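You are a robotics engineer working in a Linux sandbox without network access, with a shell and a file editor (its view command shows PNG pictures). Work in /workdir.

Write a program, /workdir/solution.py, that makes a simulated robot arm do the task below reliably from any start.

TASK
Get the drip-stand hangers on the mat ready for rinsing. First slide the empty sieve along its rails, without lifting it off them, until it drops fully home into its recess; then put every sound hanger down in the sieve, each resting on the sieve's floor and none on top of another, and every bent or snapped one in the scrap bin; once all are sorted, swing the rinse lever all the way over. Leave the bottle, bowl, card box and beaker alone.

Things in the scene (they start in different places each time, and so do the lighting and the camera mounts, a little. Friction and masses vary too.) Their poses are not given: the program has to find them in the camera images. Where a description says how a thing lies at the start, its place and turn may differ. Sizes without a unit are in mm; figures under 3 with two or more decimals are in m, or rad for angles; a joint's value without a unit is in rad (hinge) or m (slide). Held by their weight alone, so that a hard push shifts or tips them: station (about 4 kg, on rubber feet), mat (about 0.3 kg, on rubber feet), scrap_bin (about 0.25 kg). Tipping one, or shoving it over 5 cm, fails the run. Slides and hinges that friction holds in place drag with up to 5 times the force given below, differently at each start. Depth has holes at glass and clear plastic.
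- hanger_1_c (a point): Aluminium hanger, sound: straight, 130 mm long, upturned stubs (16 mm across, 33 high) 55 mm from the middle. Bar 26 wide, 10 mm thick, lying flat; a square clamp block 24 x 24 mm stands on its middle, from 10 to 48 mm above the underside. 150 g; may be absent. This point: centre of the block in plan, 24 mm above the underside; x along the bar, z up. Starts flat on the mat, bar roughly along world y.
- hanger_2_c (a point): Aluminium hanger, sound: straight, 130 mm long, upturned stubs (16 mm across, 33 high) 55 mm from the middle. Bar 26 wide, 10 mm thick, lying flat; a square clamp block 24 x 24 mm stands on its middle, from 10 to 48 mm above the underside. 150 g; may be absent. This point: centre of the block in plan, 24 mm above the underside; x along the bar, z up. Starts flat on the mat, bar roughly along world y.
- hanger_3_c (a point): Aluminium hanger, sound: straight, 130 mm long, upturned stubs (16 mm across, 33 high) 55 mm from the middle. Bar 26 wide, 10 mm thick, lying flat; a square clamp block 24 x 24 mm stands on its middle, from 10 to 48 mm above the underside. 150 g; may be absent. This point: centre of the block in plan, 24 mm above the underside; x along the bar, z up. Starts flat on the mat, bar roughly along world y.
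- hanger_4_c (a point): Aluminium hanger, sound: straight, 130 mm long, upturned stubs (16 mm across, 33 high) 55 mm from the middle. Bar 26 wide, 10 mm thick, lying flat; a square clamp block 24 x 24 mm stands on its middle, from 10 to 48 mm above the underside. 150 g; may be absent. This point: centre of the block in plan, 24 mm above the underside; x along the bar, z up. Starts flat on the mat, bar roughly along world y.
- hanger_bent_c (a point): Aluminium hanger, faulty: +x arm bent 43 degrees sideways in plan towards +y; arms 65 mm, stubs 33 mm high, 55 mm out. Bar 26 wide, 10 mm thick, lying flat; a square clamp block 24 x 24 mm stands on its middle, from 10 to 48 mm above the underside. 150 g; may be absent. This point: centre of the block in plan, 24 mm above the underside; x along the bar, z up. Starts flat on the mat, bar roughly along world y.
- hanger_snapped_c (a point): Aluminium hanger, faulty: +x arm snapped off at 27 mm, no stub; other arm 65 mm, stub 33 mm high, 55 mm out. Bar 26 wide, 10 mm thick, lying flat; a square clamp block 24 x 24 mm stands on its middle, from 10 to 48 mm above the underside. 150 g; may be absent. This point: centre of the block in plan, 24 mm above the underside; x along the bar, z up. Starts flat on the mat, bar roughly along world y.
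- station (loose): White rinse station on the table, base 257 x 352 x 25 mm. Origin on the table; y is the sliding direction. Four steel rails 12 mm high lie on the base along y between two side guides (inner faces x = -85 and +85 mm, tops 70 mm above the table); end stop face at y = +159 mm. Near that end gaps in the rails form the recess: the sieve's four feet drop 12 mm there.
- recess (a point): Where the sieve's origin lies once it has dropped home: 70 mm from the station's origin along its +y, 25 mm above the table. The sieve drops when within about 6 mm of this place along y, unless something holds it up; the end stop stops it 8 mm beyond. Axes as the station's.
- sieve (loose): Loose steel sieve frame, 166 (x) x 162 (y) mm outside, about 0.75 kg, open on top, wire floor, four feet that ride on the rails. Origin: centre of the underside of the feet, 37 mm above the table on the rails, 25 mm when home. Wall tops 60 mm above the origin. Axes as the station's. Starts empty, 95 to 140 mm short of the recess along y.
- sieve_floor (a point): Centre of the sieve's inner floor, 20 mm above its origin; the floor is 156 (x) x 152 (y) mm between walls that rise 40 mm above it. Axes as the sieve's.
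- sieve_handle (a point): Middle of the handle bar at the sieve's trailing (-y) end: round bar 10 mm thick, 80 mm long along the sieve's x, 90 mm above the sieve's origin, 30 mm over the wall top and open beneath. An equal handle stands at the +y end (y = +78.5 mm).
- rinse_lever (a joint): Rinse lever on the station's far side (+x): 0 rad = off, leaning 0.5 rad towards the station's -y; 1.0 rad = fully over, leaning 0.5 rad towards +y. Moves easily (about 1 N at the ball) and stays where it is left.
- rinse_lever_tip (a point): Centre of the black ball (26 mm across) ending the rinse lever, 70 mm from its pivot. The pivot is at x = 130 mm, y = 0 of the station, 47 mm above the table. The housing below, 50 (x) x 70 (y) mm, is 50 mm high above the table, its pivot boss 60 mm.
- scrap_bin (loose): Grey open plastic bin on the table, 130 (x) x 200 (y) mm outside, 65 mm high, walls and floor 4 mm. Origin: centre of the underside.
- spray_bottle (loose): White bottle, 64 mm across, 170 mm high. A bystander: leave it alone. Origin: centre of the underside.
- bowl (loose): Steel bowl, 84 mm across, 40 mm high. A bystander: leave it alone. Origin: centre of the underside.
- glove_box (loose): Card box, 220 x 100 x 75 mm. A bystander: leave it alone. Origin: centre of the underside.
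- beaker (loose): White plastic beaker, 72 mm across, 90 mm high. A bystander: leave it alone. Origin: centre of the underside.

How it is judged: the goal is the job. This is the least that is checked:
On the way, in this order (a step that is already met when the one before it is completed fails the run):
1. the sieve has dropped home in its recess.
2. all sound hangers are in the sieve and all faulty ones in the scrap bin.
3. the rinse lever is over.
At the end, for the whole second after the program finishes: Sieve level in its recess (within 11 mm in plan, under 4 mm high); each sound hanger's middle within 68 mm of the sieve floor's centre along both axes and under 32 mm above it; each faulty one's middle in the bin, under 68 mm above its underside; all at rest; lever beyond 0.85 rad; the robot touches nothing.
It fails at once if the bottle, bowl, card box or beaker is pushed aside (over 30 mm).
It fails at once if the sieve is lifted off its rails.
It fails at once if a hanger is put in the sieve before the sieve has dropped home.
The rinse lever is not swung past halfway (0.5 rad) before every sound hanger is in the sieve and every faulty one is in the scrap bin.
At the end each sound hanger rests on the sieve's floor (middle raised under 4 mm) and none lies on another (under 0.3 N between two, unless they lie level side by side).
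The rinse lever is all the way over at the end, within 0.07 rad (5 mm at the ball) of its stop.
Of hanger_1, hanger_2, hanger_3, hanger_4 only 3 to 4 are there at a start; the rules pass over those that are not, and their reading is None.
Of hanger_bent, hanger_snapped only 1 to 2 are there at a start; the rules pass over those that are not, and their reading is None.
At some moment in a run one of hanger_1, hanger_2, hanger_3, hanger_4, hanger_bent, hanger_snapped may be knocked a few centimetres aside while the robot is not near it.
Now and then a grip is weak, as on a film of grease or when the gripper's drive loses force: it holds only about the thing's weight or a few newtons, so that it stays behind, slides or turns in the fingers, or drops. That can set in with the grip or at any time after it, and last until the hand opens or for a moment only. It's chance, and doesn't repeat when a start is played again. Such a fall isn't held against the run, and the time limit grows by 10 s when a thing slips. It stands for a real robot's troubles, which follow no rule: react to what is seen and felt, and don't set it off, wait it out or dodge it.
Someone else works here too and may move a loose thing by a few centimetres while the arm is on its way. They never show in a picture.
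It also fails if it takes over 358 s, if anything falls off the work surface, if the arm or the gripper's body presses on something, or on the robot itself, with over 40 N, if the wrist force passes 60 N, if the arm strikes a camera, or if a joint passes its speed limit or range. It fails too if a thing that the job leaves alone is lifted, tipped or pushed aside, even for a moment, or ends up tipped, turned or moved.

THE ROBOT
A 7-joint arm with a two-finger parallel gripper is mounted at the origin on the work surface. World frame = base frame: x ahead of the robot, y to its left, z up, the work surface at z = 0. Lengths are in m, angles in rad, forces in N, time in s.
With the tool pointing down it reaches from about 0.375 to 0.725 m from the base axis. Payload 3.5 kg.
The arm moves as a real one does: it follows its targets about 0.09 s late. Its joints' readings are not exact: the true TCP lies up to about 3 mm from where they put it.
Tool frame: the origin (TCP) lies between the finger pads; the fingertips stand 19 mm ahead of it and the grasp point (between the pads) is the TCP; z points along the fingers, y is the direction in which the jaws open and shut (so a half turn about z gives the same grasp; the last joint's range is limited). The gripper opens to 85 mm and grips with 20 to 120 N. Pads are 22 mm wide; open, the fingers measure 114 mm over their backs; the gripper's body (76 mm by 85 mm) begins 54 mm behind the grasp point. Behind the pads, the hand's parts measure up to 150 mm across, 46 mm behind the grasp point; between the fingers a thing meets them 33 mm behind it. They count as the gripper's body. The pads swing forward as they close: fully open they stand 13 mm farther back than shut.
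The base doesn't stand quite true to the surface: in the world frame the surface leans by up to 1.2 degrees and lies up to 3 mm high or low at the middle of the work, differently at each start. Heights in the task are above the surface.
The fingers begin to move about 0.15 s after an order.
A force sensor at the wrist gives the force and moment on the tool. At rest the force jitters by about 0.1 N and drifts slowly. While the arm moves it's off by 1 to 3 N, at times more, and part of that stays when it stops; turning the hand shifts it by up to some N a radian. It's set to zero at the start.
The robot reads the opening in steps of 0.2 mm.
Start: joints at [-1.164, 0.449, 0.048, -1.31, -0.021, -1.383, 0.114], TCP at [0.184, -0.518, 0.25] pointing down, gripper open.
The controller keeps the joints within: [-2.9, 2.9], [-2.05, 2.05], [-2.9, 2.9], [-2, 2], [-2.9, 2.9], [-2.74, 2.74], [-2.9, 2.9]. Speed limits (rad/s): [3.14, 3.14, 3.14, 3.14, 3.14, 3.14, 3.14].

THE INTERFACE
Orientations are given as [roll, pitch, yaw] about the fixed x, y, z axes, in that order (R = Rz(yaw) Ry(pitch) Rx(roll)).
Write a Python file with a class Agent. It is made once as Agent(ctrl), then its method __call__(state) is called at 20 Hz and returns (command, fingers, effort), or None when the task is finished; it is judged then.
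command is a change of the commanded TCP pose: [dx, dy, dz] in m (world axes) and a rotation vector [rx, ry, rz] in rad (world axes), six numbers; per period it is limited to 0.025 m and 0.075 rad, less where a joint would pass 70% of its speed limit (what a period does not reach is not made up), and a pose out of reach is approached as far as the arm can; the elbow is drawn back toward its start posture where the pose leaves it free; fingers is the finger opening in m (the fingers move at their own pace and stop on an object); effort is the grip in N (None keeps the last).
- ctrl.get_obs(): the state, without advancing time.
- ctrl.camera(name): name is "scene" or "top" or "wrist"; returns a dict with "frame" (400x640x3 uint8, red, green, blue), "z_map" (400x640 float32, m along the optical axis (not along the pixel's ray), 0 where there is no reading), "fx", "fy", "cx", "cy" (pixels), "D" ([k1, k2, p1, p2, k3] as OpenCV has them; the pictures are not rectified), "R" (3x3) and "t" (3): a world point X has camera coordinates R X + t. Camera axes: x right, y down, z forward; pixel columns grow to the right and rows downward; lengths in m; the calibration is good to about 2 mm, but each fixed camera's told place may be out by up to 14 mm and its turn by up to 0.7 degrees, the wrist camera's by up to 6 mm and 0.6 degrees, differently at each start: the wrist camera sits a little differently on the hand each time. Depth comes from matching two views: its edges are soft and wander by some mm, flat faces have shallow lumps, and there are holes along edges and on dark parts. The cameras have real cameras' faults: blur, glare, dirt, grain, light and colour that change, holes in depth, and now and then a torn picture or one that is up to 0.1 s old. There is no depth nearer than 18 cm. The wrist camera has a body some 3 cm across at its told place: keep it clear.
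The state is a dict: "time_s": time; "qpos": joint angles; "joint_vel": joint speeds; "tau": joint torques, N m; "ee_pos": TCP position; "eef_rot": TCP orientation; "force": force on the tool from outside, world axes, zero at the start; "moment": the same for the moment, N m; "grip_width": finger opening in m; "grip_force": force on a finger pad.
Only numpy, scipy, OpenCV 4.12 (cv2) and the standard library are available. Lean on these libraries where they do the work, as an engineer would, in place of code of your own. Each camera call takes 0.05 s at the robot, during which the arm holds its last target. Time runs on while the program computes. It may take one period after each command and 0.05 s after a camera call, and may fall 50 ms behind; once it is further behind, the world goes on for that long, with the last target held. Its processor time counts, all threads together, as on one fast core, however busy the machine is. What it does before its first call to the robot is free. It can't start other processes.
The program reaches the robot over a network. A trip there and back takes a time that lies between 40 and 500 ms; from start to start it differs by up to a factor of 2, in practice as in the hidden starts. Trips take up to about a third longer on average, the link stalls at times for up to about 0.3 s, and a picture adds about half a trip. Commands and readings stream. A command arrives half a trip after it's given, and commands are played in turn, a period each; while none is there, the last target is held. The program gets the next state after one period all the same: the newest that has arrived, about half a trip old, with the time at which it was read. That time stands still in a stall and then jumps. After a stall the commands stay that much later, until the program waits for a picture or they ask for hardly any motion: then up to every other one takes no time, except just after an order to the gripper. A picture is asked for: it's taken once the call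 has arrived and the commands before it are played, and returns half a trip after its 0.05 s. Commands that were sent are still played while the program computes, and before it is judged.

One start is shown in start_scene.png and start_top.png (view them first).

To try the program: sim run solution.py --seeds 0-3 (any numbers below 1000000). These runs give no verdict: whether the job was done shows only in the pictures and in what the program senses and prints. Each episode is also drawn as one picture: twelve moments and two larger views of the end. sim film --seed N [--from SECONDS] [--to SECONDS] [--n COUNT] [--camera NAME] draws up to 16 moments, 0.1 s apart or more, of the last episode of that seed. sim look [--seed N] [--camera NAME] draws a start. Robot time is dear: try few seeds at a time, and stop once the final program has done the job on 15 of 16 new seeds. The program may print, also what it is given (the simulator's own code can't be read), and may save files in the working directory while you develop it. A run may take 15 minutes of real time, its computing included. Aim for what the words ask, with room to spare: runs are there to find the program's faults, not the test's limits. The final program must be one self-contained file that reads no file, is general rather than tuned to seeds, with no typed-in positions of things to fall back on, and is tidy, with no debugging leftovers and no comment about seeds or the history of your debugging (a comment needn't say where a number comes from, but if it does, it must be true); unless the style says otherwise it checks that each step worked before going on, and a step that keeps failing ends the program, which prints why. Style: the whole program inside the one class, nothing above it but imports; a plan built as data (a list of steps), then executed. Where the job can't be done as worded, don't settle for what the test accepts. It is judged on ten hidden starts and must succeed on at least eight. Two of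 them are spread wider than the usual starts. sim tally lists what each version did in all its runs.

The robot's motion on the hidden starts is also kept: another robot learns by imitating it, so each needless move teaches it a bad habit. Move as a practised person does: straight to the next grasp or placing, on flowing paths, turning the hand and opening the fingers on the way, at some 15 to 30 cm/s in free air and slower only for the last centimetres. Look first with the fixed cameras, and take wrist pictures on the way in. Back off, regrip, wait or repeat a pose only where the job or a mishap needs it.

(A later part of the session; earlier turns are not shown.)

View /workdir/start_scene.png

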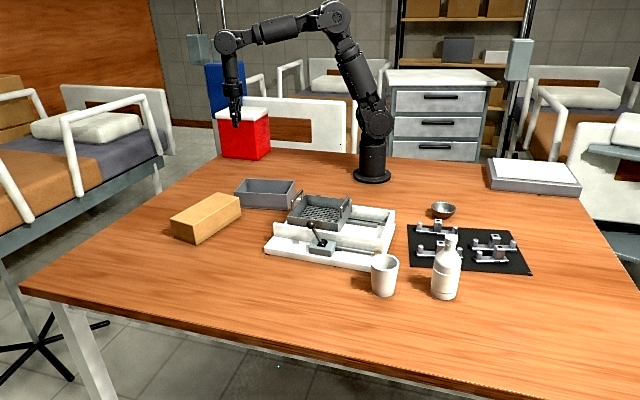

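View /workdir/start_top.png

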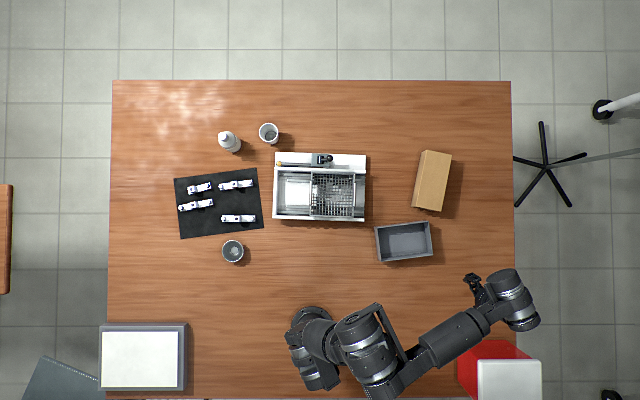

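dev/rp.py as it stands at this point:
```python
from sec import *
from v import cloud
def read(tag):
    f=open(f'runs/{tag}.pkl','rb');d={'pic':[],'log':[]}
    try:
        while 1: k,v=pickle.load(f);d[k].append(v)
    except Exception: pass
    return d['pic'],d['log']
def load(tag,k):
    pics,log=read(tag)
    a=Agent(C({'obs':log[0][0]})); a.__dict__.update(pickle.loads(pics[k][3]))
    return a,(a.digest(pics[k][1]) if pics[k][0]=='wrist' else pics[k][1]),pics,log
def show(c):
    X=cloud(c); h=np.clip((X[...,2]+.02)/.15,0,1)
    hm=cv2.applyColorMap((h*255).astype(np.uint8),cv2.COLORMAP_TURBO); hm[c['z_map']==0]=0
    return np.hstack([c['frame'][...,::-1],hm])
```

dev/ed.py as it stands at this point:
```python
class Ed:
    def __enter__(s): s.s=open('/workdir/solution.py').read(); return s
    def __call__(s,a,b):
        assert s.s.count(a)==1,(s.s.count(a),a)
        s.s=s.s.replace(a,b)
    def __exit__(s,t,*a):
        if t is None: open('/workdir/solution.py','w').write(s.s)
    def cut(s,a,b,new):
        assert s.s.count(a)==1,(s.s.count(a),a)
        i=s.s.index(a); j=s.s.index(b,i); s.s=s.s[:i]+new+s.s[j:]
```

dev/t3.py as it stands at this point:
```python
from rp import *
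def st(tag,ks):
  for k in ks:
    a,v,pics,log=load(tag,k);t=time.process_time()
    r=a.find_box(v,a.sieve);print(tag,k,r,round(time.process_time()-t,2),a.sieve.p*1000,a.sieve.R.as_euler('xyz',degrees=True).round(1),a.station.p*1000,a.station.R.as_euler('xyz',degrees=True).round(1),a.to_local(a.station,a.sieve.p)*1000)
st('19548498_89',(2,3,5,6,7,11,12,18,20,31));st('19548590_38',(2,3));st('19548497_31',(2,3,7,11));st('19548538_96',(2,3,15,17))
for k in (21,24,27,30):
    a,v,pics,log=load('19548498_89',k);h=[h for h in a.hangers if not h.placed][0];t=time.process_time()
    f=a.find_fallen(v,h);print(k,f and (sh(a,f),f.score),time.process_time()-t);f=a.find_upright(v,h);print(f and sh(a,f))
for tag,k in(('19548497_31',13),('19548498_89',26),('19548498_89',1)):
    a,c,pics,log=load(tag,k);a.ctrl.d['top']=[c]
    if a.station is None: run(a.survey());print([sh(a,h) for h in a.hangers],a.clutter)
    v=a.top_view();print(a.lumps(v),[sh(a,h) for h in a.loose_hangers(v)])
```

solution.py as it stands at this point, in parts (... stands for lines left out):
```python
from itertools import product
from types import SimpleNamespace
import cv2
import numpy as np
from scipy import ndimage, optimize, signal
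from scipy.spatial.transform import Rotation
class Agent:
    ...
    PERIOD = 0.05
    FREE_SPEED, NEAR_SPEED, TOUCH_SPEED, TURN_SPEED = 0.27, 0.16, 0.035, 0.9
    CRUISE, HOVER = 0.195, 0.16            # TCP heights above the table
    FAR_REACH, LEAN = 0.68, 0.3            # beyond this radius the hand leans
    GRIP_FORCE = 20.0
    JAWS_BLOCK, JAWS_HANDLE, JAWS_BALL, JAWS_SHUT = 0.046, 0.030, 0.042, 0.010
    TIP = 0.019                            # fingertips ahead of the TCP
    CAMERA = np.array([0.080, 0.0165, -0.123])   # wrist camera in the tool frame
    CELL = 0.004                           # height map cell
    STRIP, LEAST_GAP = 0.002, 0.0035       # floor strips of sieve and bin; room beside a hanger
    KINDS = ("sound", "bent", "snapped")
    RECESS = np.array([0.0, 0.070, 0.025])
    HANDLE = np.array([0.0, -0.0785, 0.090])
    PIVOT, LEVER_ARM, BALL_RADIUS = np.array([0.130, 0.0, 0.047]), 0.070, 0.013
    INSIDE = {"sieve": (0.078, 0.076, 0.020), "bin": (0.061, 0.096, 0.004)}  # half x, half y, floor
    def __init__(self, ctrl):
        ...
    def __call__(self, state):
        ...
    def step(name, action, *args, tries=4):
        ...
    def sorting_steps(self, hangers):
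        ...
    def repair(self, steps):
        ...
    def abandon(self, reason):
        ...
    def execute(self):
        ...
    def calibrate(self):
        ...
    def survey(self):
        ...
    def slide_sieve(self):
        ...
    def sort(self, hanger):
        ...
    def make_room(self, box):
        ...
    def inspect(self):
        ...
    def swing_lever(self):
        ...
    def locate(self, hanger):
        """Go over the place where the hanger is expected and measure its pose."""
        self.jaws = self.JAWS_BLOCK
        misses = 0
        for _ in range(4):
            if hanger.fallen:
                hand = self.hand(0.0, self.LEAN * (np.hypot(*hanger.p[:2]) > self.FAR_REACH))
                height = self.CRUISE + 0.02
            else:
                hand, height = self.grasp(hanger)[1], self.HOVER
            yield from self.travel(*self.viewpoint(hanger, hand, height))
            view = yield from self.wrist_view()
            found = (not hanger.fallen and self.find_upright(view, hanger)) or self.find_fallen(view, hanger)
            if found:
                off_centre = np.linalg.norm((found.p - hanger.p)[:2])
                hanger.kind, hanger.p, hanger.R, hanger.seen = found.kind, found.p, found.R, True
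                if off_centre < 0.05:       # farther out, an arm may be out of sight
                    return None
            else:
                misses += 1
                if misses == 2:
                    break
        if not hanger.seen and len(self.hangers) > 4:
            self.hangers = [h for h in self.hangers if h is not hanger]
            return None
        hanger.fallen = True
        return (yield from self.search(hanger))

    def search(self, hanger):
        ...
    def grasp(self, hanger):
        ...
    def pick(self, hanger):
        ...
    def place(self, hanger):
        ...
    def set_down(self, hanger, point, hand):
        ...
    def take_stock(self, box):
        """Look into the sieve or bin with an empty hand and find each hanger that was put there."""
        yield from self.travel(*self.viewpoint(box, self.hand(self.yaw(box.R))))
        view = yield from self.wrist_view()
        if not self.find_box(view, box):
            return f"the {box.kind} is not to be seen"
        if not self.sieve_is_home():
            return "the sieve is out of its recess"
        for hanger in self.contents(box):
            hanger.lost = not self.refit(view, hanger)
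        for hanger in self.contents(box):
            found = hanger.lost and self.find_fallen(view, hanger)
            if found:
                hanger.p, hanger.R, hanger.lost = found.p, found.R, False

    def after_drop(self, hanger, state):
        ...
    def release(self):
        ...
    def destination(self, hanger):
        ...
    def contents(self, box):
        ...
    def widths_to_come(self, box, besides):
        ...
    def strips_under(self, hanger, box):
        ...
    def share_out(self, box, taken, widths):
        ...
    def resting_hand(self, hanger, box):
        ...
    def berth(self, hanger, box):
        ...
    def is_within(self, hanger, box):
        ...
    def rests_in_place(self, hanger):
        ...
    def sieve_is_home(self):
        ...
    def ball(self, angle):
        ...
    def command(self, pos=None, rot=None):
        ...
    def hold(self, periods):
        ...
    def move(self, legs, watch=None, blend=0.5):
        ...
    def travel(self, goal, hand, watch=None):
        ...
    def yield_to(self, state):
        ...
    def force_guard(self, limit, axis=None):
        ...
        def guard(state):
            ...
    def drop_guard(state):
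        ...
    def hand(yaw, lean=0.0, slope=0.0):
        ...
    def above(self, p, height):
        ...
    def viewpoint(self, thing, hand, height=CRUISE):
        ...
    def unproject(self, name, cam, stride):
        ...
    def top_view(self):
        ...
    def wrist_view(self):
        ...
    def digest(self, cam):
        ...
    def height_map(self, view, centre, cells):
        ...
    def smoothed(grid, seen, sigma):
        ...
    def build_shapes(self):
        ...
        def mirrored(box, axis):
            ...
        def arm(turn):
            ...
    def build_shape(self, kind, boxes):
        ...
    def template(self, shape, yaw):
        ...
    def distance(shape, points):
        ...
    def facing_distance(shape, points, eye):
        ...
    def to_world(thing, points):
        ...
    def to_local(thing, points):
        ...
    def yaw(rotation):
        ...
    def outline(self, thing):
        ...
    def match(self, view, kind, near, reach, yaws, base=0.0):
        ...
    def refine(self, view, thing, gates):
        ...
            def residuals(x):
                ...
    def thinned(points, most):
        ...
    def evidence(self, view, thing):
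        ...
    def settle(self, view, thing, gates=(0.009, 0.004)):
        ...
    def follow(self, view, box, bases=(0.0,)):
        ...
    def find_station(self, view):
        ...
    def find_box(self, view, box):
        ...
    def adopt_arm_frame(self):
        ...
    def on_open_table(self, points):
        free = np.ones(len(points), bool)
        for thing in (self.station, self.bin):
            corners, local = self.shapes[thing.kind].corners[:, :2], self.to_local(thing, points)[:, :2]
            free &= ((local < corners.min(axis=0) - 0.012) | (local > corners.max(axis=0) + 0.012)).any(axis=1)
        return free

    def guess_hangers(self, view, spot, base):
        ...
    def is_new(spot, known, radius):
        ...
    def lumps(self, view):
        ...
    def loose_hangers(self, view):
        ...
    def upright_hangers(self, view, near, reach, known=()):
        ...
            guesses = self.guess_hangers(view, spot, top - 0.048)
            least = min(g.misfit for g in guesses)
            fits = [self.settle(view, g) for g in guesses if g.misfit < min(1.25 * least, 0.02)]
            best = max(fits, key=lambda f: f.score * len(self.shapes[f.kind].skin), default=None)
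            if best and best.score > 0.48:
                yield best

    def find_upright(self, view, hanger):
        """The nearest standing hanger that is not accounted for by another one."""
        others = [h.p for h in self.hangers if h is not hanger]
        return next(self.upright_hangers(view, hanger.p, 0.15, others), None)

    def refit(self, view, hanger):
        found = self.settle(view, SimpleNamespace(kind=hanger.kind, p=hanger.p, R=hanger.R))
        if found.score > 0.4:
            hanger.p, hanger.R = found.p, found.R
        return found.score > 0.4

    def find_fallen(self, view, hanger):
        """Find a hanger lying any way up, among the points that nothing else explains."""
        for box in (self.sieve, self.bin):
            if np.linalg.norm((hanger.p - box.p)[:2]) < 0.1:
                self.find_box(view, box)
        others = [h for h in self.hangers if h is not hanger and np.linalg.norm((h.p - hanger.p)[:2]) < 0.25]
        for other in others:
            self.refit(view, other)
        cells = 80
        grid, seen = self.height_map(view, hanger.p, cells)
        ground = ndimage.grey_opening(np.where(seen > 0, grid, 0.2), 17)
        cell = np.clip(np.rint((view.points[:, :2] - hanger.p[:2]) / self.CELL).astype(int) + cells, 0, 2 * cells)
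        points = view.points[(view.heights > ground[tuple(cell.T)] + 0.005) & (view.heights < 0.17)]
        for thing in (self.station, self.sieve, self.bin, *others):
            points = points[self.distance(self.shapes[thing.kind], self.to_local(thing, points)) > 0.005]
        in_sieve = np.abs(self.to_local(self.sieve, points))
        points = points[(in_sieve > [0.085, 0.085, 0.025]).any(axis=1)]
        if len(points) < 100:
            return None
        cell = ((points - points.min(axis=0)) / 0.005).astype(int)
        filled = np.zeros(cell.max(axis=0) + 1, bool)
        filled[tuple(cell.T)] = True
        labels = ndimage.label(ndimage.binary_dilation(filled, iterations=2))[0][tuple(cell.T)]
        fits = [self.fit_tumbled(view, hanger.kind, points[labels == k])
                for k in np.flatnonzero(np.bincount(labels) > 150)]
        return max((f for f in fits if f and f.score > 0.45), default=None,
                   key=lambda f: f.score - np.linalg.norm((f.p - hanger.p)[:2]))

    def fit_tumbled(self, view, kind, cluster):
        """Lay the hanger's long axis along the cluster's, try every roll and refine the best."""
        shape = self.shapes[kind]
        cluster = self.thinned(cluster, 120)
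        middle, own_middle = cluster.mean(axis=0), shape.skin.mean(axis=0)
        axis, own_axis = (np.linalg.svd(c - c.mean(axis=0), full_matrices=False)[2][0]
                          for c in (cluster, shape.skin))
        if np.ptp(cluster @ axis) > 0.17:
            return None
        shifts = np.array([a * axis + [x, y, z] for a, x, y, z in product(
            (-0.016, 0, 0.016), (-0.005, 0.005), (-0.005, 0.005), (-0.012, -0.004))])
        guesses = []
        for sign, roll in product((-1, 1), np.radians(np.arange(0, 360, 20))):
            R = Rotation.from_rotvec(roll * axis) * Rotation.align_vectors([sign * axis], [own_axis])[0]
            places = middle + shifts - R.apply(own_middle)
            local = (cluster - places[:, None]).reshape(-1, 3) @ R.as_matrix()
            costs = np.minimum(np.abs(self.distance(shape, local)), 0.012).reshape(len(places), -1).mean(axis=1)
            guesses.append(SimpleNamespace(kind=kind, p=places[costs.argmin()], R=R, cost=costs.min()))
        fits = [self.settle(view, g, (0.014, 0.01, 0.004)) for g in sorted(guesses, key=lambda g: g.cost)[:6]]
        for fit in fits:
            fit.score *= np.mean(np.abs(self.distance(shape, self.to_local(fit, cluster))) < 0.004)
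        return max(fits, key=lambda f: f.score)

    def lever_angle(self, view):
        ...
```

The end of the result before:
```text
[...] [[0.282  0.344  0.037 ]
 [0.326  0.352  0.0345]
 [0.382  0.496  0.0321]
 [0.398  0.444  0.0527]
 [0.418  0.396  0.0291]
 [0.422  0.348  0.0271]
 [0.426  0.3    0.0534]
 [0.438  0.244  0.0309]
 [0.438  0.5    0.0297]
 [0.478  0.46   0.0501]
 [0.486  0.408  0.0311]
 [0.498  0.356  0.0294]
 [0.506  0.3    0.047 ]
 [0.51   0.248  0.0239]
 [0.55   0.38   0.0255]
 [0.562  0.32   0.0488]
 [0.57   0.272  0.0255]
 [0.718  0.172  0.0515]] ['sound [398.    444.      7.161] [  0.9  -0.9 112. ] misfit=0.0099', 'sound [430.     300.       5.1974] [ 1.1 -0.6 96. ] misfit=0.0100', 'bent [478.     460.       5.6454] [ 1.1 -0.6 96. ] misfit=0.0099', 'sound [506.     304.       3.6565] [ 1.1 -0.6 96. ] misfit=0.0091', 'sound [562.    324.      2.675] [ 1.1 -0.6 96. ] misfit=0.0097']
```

```bash
cd /workdir/dev; cat > t4.py <<'E'
from rp import *
for k in (24,27):
    a,v,pics,log=load('19548498_89',k);h=[h for h in a.hangers if not h.placed][0]
    ft=a.fit_tumbled
    def g(v,kind,c):
        print('cluster',len(c),c.min(0),c.max(0));r=ft(v,kind,c);print(r and (sh(a,r),r.score));return r
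    a.fit_tumbled=g;print(h.p,[(o.p) for o in a.hangers]);a.find_fallen(v,h)
E
python3 t4.py
```

```text
[0.3661 0.5033 0.0881] [array([0.5563, 0.0785, 0.0403]), array([0.5937, 0.0826, 0.0393]), array([0.5207, 0.0746, 0.041 ]), array([ 0.3788, -0.3983,  0.0028]), array([0.3661, 0.5033, 0.0881])]
cluster 1126 [0.2784 0.2703 0.0037] [0.3579 0.3452 0.04  ]
('sound [290.9432 306.0353  -6.5583] [-24.6  -1.1 174.1] confirmed=0.3460 refuted=0.3702', np.float64(-0.150105643506752))
cluster 1126 [0.3409 0.4406 0.0034] [0.3884 0.5673 0.0369]
('sound [359.6836 490.1743   2.166 ] [111.4   0.6 100.6] confirmed=0.6000 refuted=0.0815', np.float64(0.2784660766961652))
cluster 274 [0.3547 0.4932 0.0403] [0.378  0.5165 0.0512]
('sound [358.072  498.3977  36.8608] [-85.6   4.8 -11.5] confirmed=0.1333 refuted=0.8222', np.float64(-1.4782608695652173))
[0.37   0.488  0.0478] [array([0.5563, 0.0785, 0.0403]), array([0.5937, 0.0826, 0.0393]), array([0.5207, 0.0746, 0.041 ]), array([ 0.3788, -0.3983,  0.0028]), array([0.37  , 0.488 , 0.0478])]
cluster 1900 [0.2783 0.2641 0.0039] [0.3584 0.3454 0.0401]
('sound [324.8686 257.3866  14.4764] [105.  -10.9 149.3] confirmed=0.2381 refuted=0.2944', np.float64(-0.20037105751391468))
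cluster 1077 [0.3424 0.4421 0.0056] [0.3877 0.5673 0.0366]
('sound [358.5318 508.8117   0.942 ] [108.8  -0.4 103.2] confirmed=0.6741 refuted=0.1333', np.float64(0.23765432098765432))
cluster 294 [0.3541 0.4915 0.0441] [0.3789 0.5161 0.0519]
('sound [346.2002 525.2907  51.6374] [178.3   4.2 -45.8] confirmed=0.1515 refuted=0.8364', np.float64(-1.5056895485466912))
```

```bash
cd /workdir/dev; python3 - <<'E'
from ed import *
with Ed() as rep:
  rep('''        cell = ((points - points.min(axis=0)) / 0.005).astype(int)
''','''        cell = ((points - points.min(axis=0))[:, :2] / self.CELL).astype(int)
''')
  rep("found = (not hanger.fallen and self.find_upright(view, hanger)) or self.find_fallen(view, hanger)","found = self.find_hanger(view, hanger)")
  rep("hanger.lost and self.find_fallen(view, hanger)","hanger.lost and self.find_hanger(view, hanger)")
  rep.cut("    def find_upright","    def refit",'''    def find_hanger(self, view, hanger):
        """The nearest standing hanger that is no other one, or else one lying any way up."""
        if hanger.fallen:
            self.find_neighbours(view, hanger)
        others = [h.p for h in self.hangers if h is not hanger]
        for found in self.upright_hangers(view, hanger.p, 0.15, others):
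            if found.kind == hanger.kind or not (hanger.fallen and hanger.seen):
                return found
        if not hanger.fallen:
            self.find_neighbours(view, hanger)
        return self.find_tumbled(view, hanger)

    def find_neighbours(self, view, hanger):
        for box in (self.sieve, self.bin):
            if np.linalg.norm((hanger.p - box.p)[:2]) < 0.1:
                self.find_box(view, box)
        for other in self.hangers:
            if other is not hanger and np.linalg.norm((other.p - hanger.p)[:2]) < 0.22:
                self.refit(view, other)

''')
  rep.cut("    def find_fallen","        cells = 80",'''    def find_tumbled(self, view, hanger):
        """Look among the raised points that nothing else explains."""
        others = [h for h in self.hangers if h is not hanger]
''')
  rep('''        in_sieve = np.abs(self.to_local(self.sieve, points))
        points = points[(in_sieve > [0.085, 0.085, 0.025]).any(axis=1)]
''','''        x, y, z = np.abs(self.to_local(self.sieve, points)).T
        under_floor = (x < 0.085) & (y < 0.085) & (z < 0.025)
        handle_posts = (np.abs(x - 0.04) < 0.009) & (np.abs(y - 0.0785) < 0.008) & (z < 0.095)
        points = points[~under_floor & ~handle_posts]
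''')
  rep("corners.min(axis=0) - 0.012) | (local > corners.max(axis=0) + 0.012)","corners.min(axis=0) - 0.03) | (local > corners.max(axis=0) + 0.03)")
E
cat > syn.py <<'E'
from rp import *
import copy
def render(a,cam,t,things,depth0):
    v,u=np.indices((400,640));D=np.dstack([(u-cam['cx'])/cam['fx'],(v-cam['cy'])/cam['fy'],np.ones((400,640))]).reshape(-1,3)@cam['R'];o=-t@cam['R']
    z=np.full(len(D),9.)
    for th in things:
        S=a.shapes[th.kind]
        for c,h,T in zip(S.centres,S.halves,S.turns):
            M=th.R.as_matrix()@T;d=D@M;oo=(o-th.p)@M-c
            t1=(-h-oo)/d;t2=(h-oo)/d;tn=np.minimum(t1,t2).max(1);tf=np.maximum(t1,t2).min(1)
            z=np.where((tn<tf)&(tn<z),tn,z)
    z=z.reshape(400,640);m=z<depth0;out=np.where(m,z,depth0).astype(np.float32)
    near=cv2.dilate(m.astype(np.uint8),np.ones((5,5)))>0
    b=cv2.GaussianBlur(out,(0,0),1.)+np.random.randn(400,640).astype(np.float32)*.0006
    ok=cv2.erode((depth0>0).astype(np.uint8),np.ones((1,1)))>0
    full=np.where(depth0>0,out,cv2.dilate(out,np.ones((7,7))));b=cv2.GaussianBlur(full,(0,0),1.)+np.random.randn(400,640).astype(np.float32)*.0006
    out=np.where(near&ok,b,depth0);out[out<.18]=0;return out.astype(np.float32)
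rng=np.random.default_rng(0);bad=0
for tag,k,centre,zf,sp in(('19548498_89',27,None,0,0),('19548497_31',3,'sieve',.02,.01)):
  a0,v0,pics,log=load(tag,k);a0.clutter=[]
  if centre: a0.find_box(v0,a0.sieve)
  for i in range(30):
    a=copy.copy(a0);kind=a.KINDS[i%3]
    roll=rng.choice([np.pi/2,-np.pi/2,np.pi,0])+(rng.normal()*.3 if i%2 else 0);pitch=rng.uniform(-.4,.4)*(i%2)
    th=SimpleNamespace(kind=kind,R=Rotation.from_euler('xyz',[roll,pitch,rng.uniform(-3,3)]),p=np.zeros(3))
    if centre: c=a.to_world(a.sieve,[*rng.uniform(-.01,.01,2),.02])
    else: c=a.above(np.array([.44,.48,0])+rng.uniform(-.01,.01,3),.004);th.R=Rotation.from_euler('xyz',[roll,pitch,1.57+rng.uniform(-.3,.3)])
    O=a.outline(th);th.p=c-np.r_[O.mean(0)[:2],O[:,2].min()]
    cam=dict(pics[k][1]);cam['z_map']=render(a,cam,v0.t,[th],cam['z_map']);v=a.digest(cam)
    h=SimpleNamespace(kind=kind,p=c+[.01,-.02,.1],fallen=True,seen=True,placed=False)
    a.hangers=[h]+([] if centre else [SimpleNamespace(kind='sound',p=np.array([.3617,.5045,.0017]),R=Rotation.from_euler('z',1.78),placed=False)])
    t=time.process_time();f=a.find_hanger(v,h);t=time.process_time()-t
    if f:
        e=np.linalg.norm(a.to_world(f,[0,0,.035])-a.to_world(th,[0,0,.035]));ang=np.degrees(np.arccos(np.clip(abs(f.R.apply([1,0,0])@th.R.apply([1,0,0])),0,1)))
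    if not f or e>.003 or ang>3: bad+=1;print(i,kind,round(np.degrees(roll)),round(np.degrees(pitch)),f and (round(f.score,2),round(e*1000,1),round(ang,1)),round(t,2))
print('bad',bad,t)
E
OMP_NUM_THREADS=1 python3 syn.py
```

```text
5 snapped 186 -1 None 0.41
24 sound 180 0 (np.float64(0.61), np.float64(13.9), np.float64(0.6)) 0.43
26 snapped 180 0 (np.float64(0.98), np.float64(40.0), np.float64(0.0)) 0.36
15 sound 188 -9 (np.float64(0.96), np.float64(4.8), np.float64(0.2)) 0.64
18 sound 180 0 (np.float64(0.51), np.float64(18.3), np.float64(1.9)) 1.01
bad 5 1.1433832299999978
```

```bash
cd /workdir/dev; python3 - <<'E'
from ed import *
with Ed() as rep:
  rep('''        for fit in fits:
            fit.score *=''','''        best = max(fits, key=lambda f: f.score)
        fits += [self.settle(view, SimpleNamespace(kind=kind, p=self.to_world(best, [shift, 0, 0]), R=best.R))
                 for shift in (-0.014, 0.014)]
        for fit in fits:
            fit.score *=''')
E
rm runs/19345*; python3 mk.py; cd ..; time sim run dev/logged.py --seeds 0-7
```

```text
seed 0: ran (76.28 s, 2.42 s of it while the program computed)
  peaks (forces smoothed over 0.04 s; joint_speed as a share of its limit): {'wrist_N': 11.83, 'joint_speed': 0.32}; upsets: ['hanger_2 knocked at 47.0 s']
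  printed:
    tag 19910674_35
    lever 0.9786468125799672
    Sieve home, hangers sorted, lever over.
    ['be', 'so', 'so', 'so', 'so']
seed 1: ran (78.84 s, 2.6 s of it while the program computed)
  peaks (forces smoothed over 0.04 s; joint_speed as a share of its limit): {'wrist_N': 12.16, 'joint_speed': 0.28}; upsets: ['hanger_3 knocked at 36.0 s']
  printed:
    tag 19910948_91
    16.0 s, sort a hanger: it slipped from the fingers
    lever 0.9680186750819622
    Sieve home, hangers sorted, lever over.
    ['so', 'so', 'be', 'so', 'so']
seed 2: ran (62.03 s, 1.9 s of it while the program computed)
  peaks (forces smoothed over 0.04 s; joint_speed as a share of its limit): {'wrist_N': 8.51, 'joint_speed': 0.23}; upsets: ['scrap_bin was moved 19 mm at 17.3 s', 'hanger_snapped knocked at 47.9 s']
  printed:
    tag 19910650_47
    lever 0.9870059541582448
    Sieve home, hangers sorted, lever over.
    ['so', 'sn', 'so', 'so']
seed 3: stopped at 44.53 s: the force at the wrist passed 60 N (44.53 s, 2.23 s of it while the program computed)
  peaks (forces smoothed over 0.04 s; joint_speed as a share of its limit): {'wrist_N': 63.91, 'joint_speed': 0.36}; upsets: ['scrap_bin was moved 25 mm at 2.8 s', 'hanger_snapped knocked at 29.9 s']
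  printed:
    tag 19910652_70
    No room in the bin: putting the hanger back to make some
seed 4: ran (97.49 s, 2.75 s of it while the program computed)
  peaks (forces smoothed over 0.04 s; joint_speed as a share of its limit): {'wrist_N': 11.24, 'joint_speed': 0.29}
  printed:
    tag 19970300_9
    16.0 s, sort a hanger: it slipped from the fingers
    21.0 s, sort a hanger: it slipped from the fingers
    lever 0.9736767044805428
    Sieve home, hangers sorted, lever over.
    ['be', 'sn', 'so', 'so', 'so', 'so']
seed 5: ran (79.78 s, 2.22 s of it while the program computed)
  peaks (forces smoothed over 0.04 s; joint_speed as a share of its limit): {'wrist_N': 13.61, 'joint_speed': 0.28}; upsets: ['hanger_bent knocked at 50.4 s']
  printed:
    tag 19996731_15
    47.9 s, sort a hanger: it slipped from the fingers
    lever 0.3977761159261046
    74.5 s, swing the rinse lever: the lever stands at 0.40 rad
    lever 1.0033483497850555
    Sieve home, hangers sorted, lever over.
    ['so', 'be', 'so', 'so', 'so']
seed 6: ran (71.19 s, 2.27 s of it while the program computed)
  peaks (forces smoothed over 0.04 s; joint_speed as a share of its limit): {'wrist_N': 8.05, 'joint_speed': 0.29}; upsets: ['hanger_1 knocked at 17.8 s']
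  printed:
    tag 20014650_15
    lever 0.9856836881118893
    Sieve home, hangers sorted, lever over.
    ['sn', 'so', 'so', 'so', 'so']
seed 7: ran (77.23 s, 2.49 s of it while the program computed)
  peaks (forces smoothed over 0.04 s; joint_speed as a share of its limit): {'wrist_N': 8.41, 'joint_speed': 0.25}; upsets: ['hanger_3 knocked at 27.1 s']
  printed:
    tag 20032771_13
    lever 0.985306619178998
    Sieve home, hangers sorted, lever over.
    ['so', 'so', 'sn', 'so', 'so']
seed 0 drawn, picture: /workdir/pics/film_24_0.png
seed 1 drawn, picture: /workdir/pics/film_24_1.png
seed 2 drawn, picture: /workdir/pics/film_24_2.png
seed 3 drawn, picture: /workdir/pics/film_24_3.png
seed 4 drawn, picture: /workdir/pics/film_24_4.png
seed 5 drawn, picture: /workdir/pics/film_24_5.png
seed 6 drawn, picture: /workdir/pics/film_24_6.png
seed 7 drawn, picture: /workdir/pics/film_24_7.png
8 run

real	3m52.177s
user	0m0.027s
sys	0m0.008s
```

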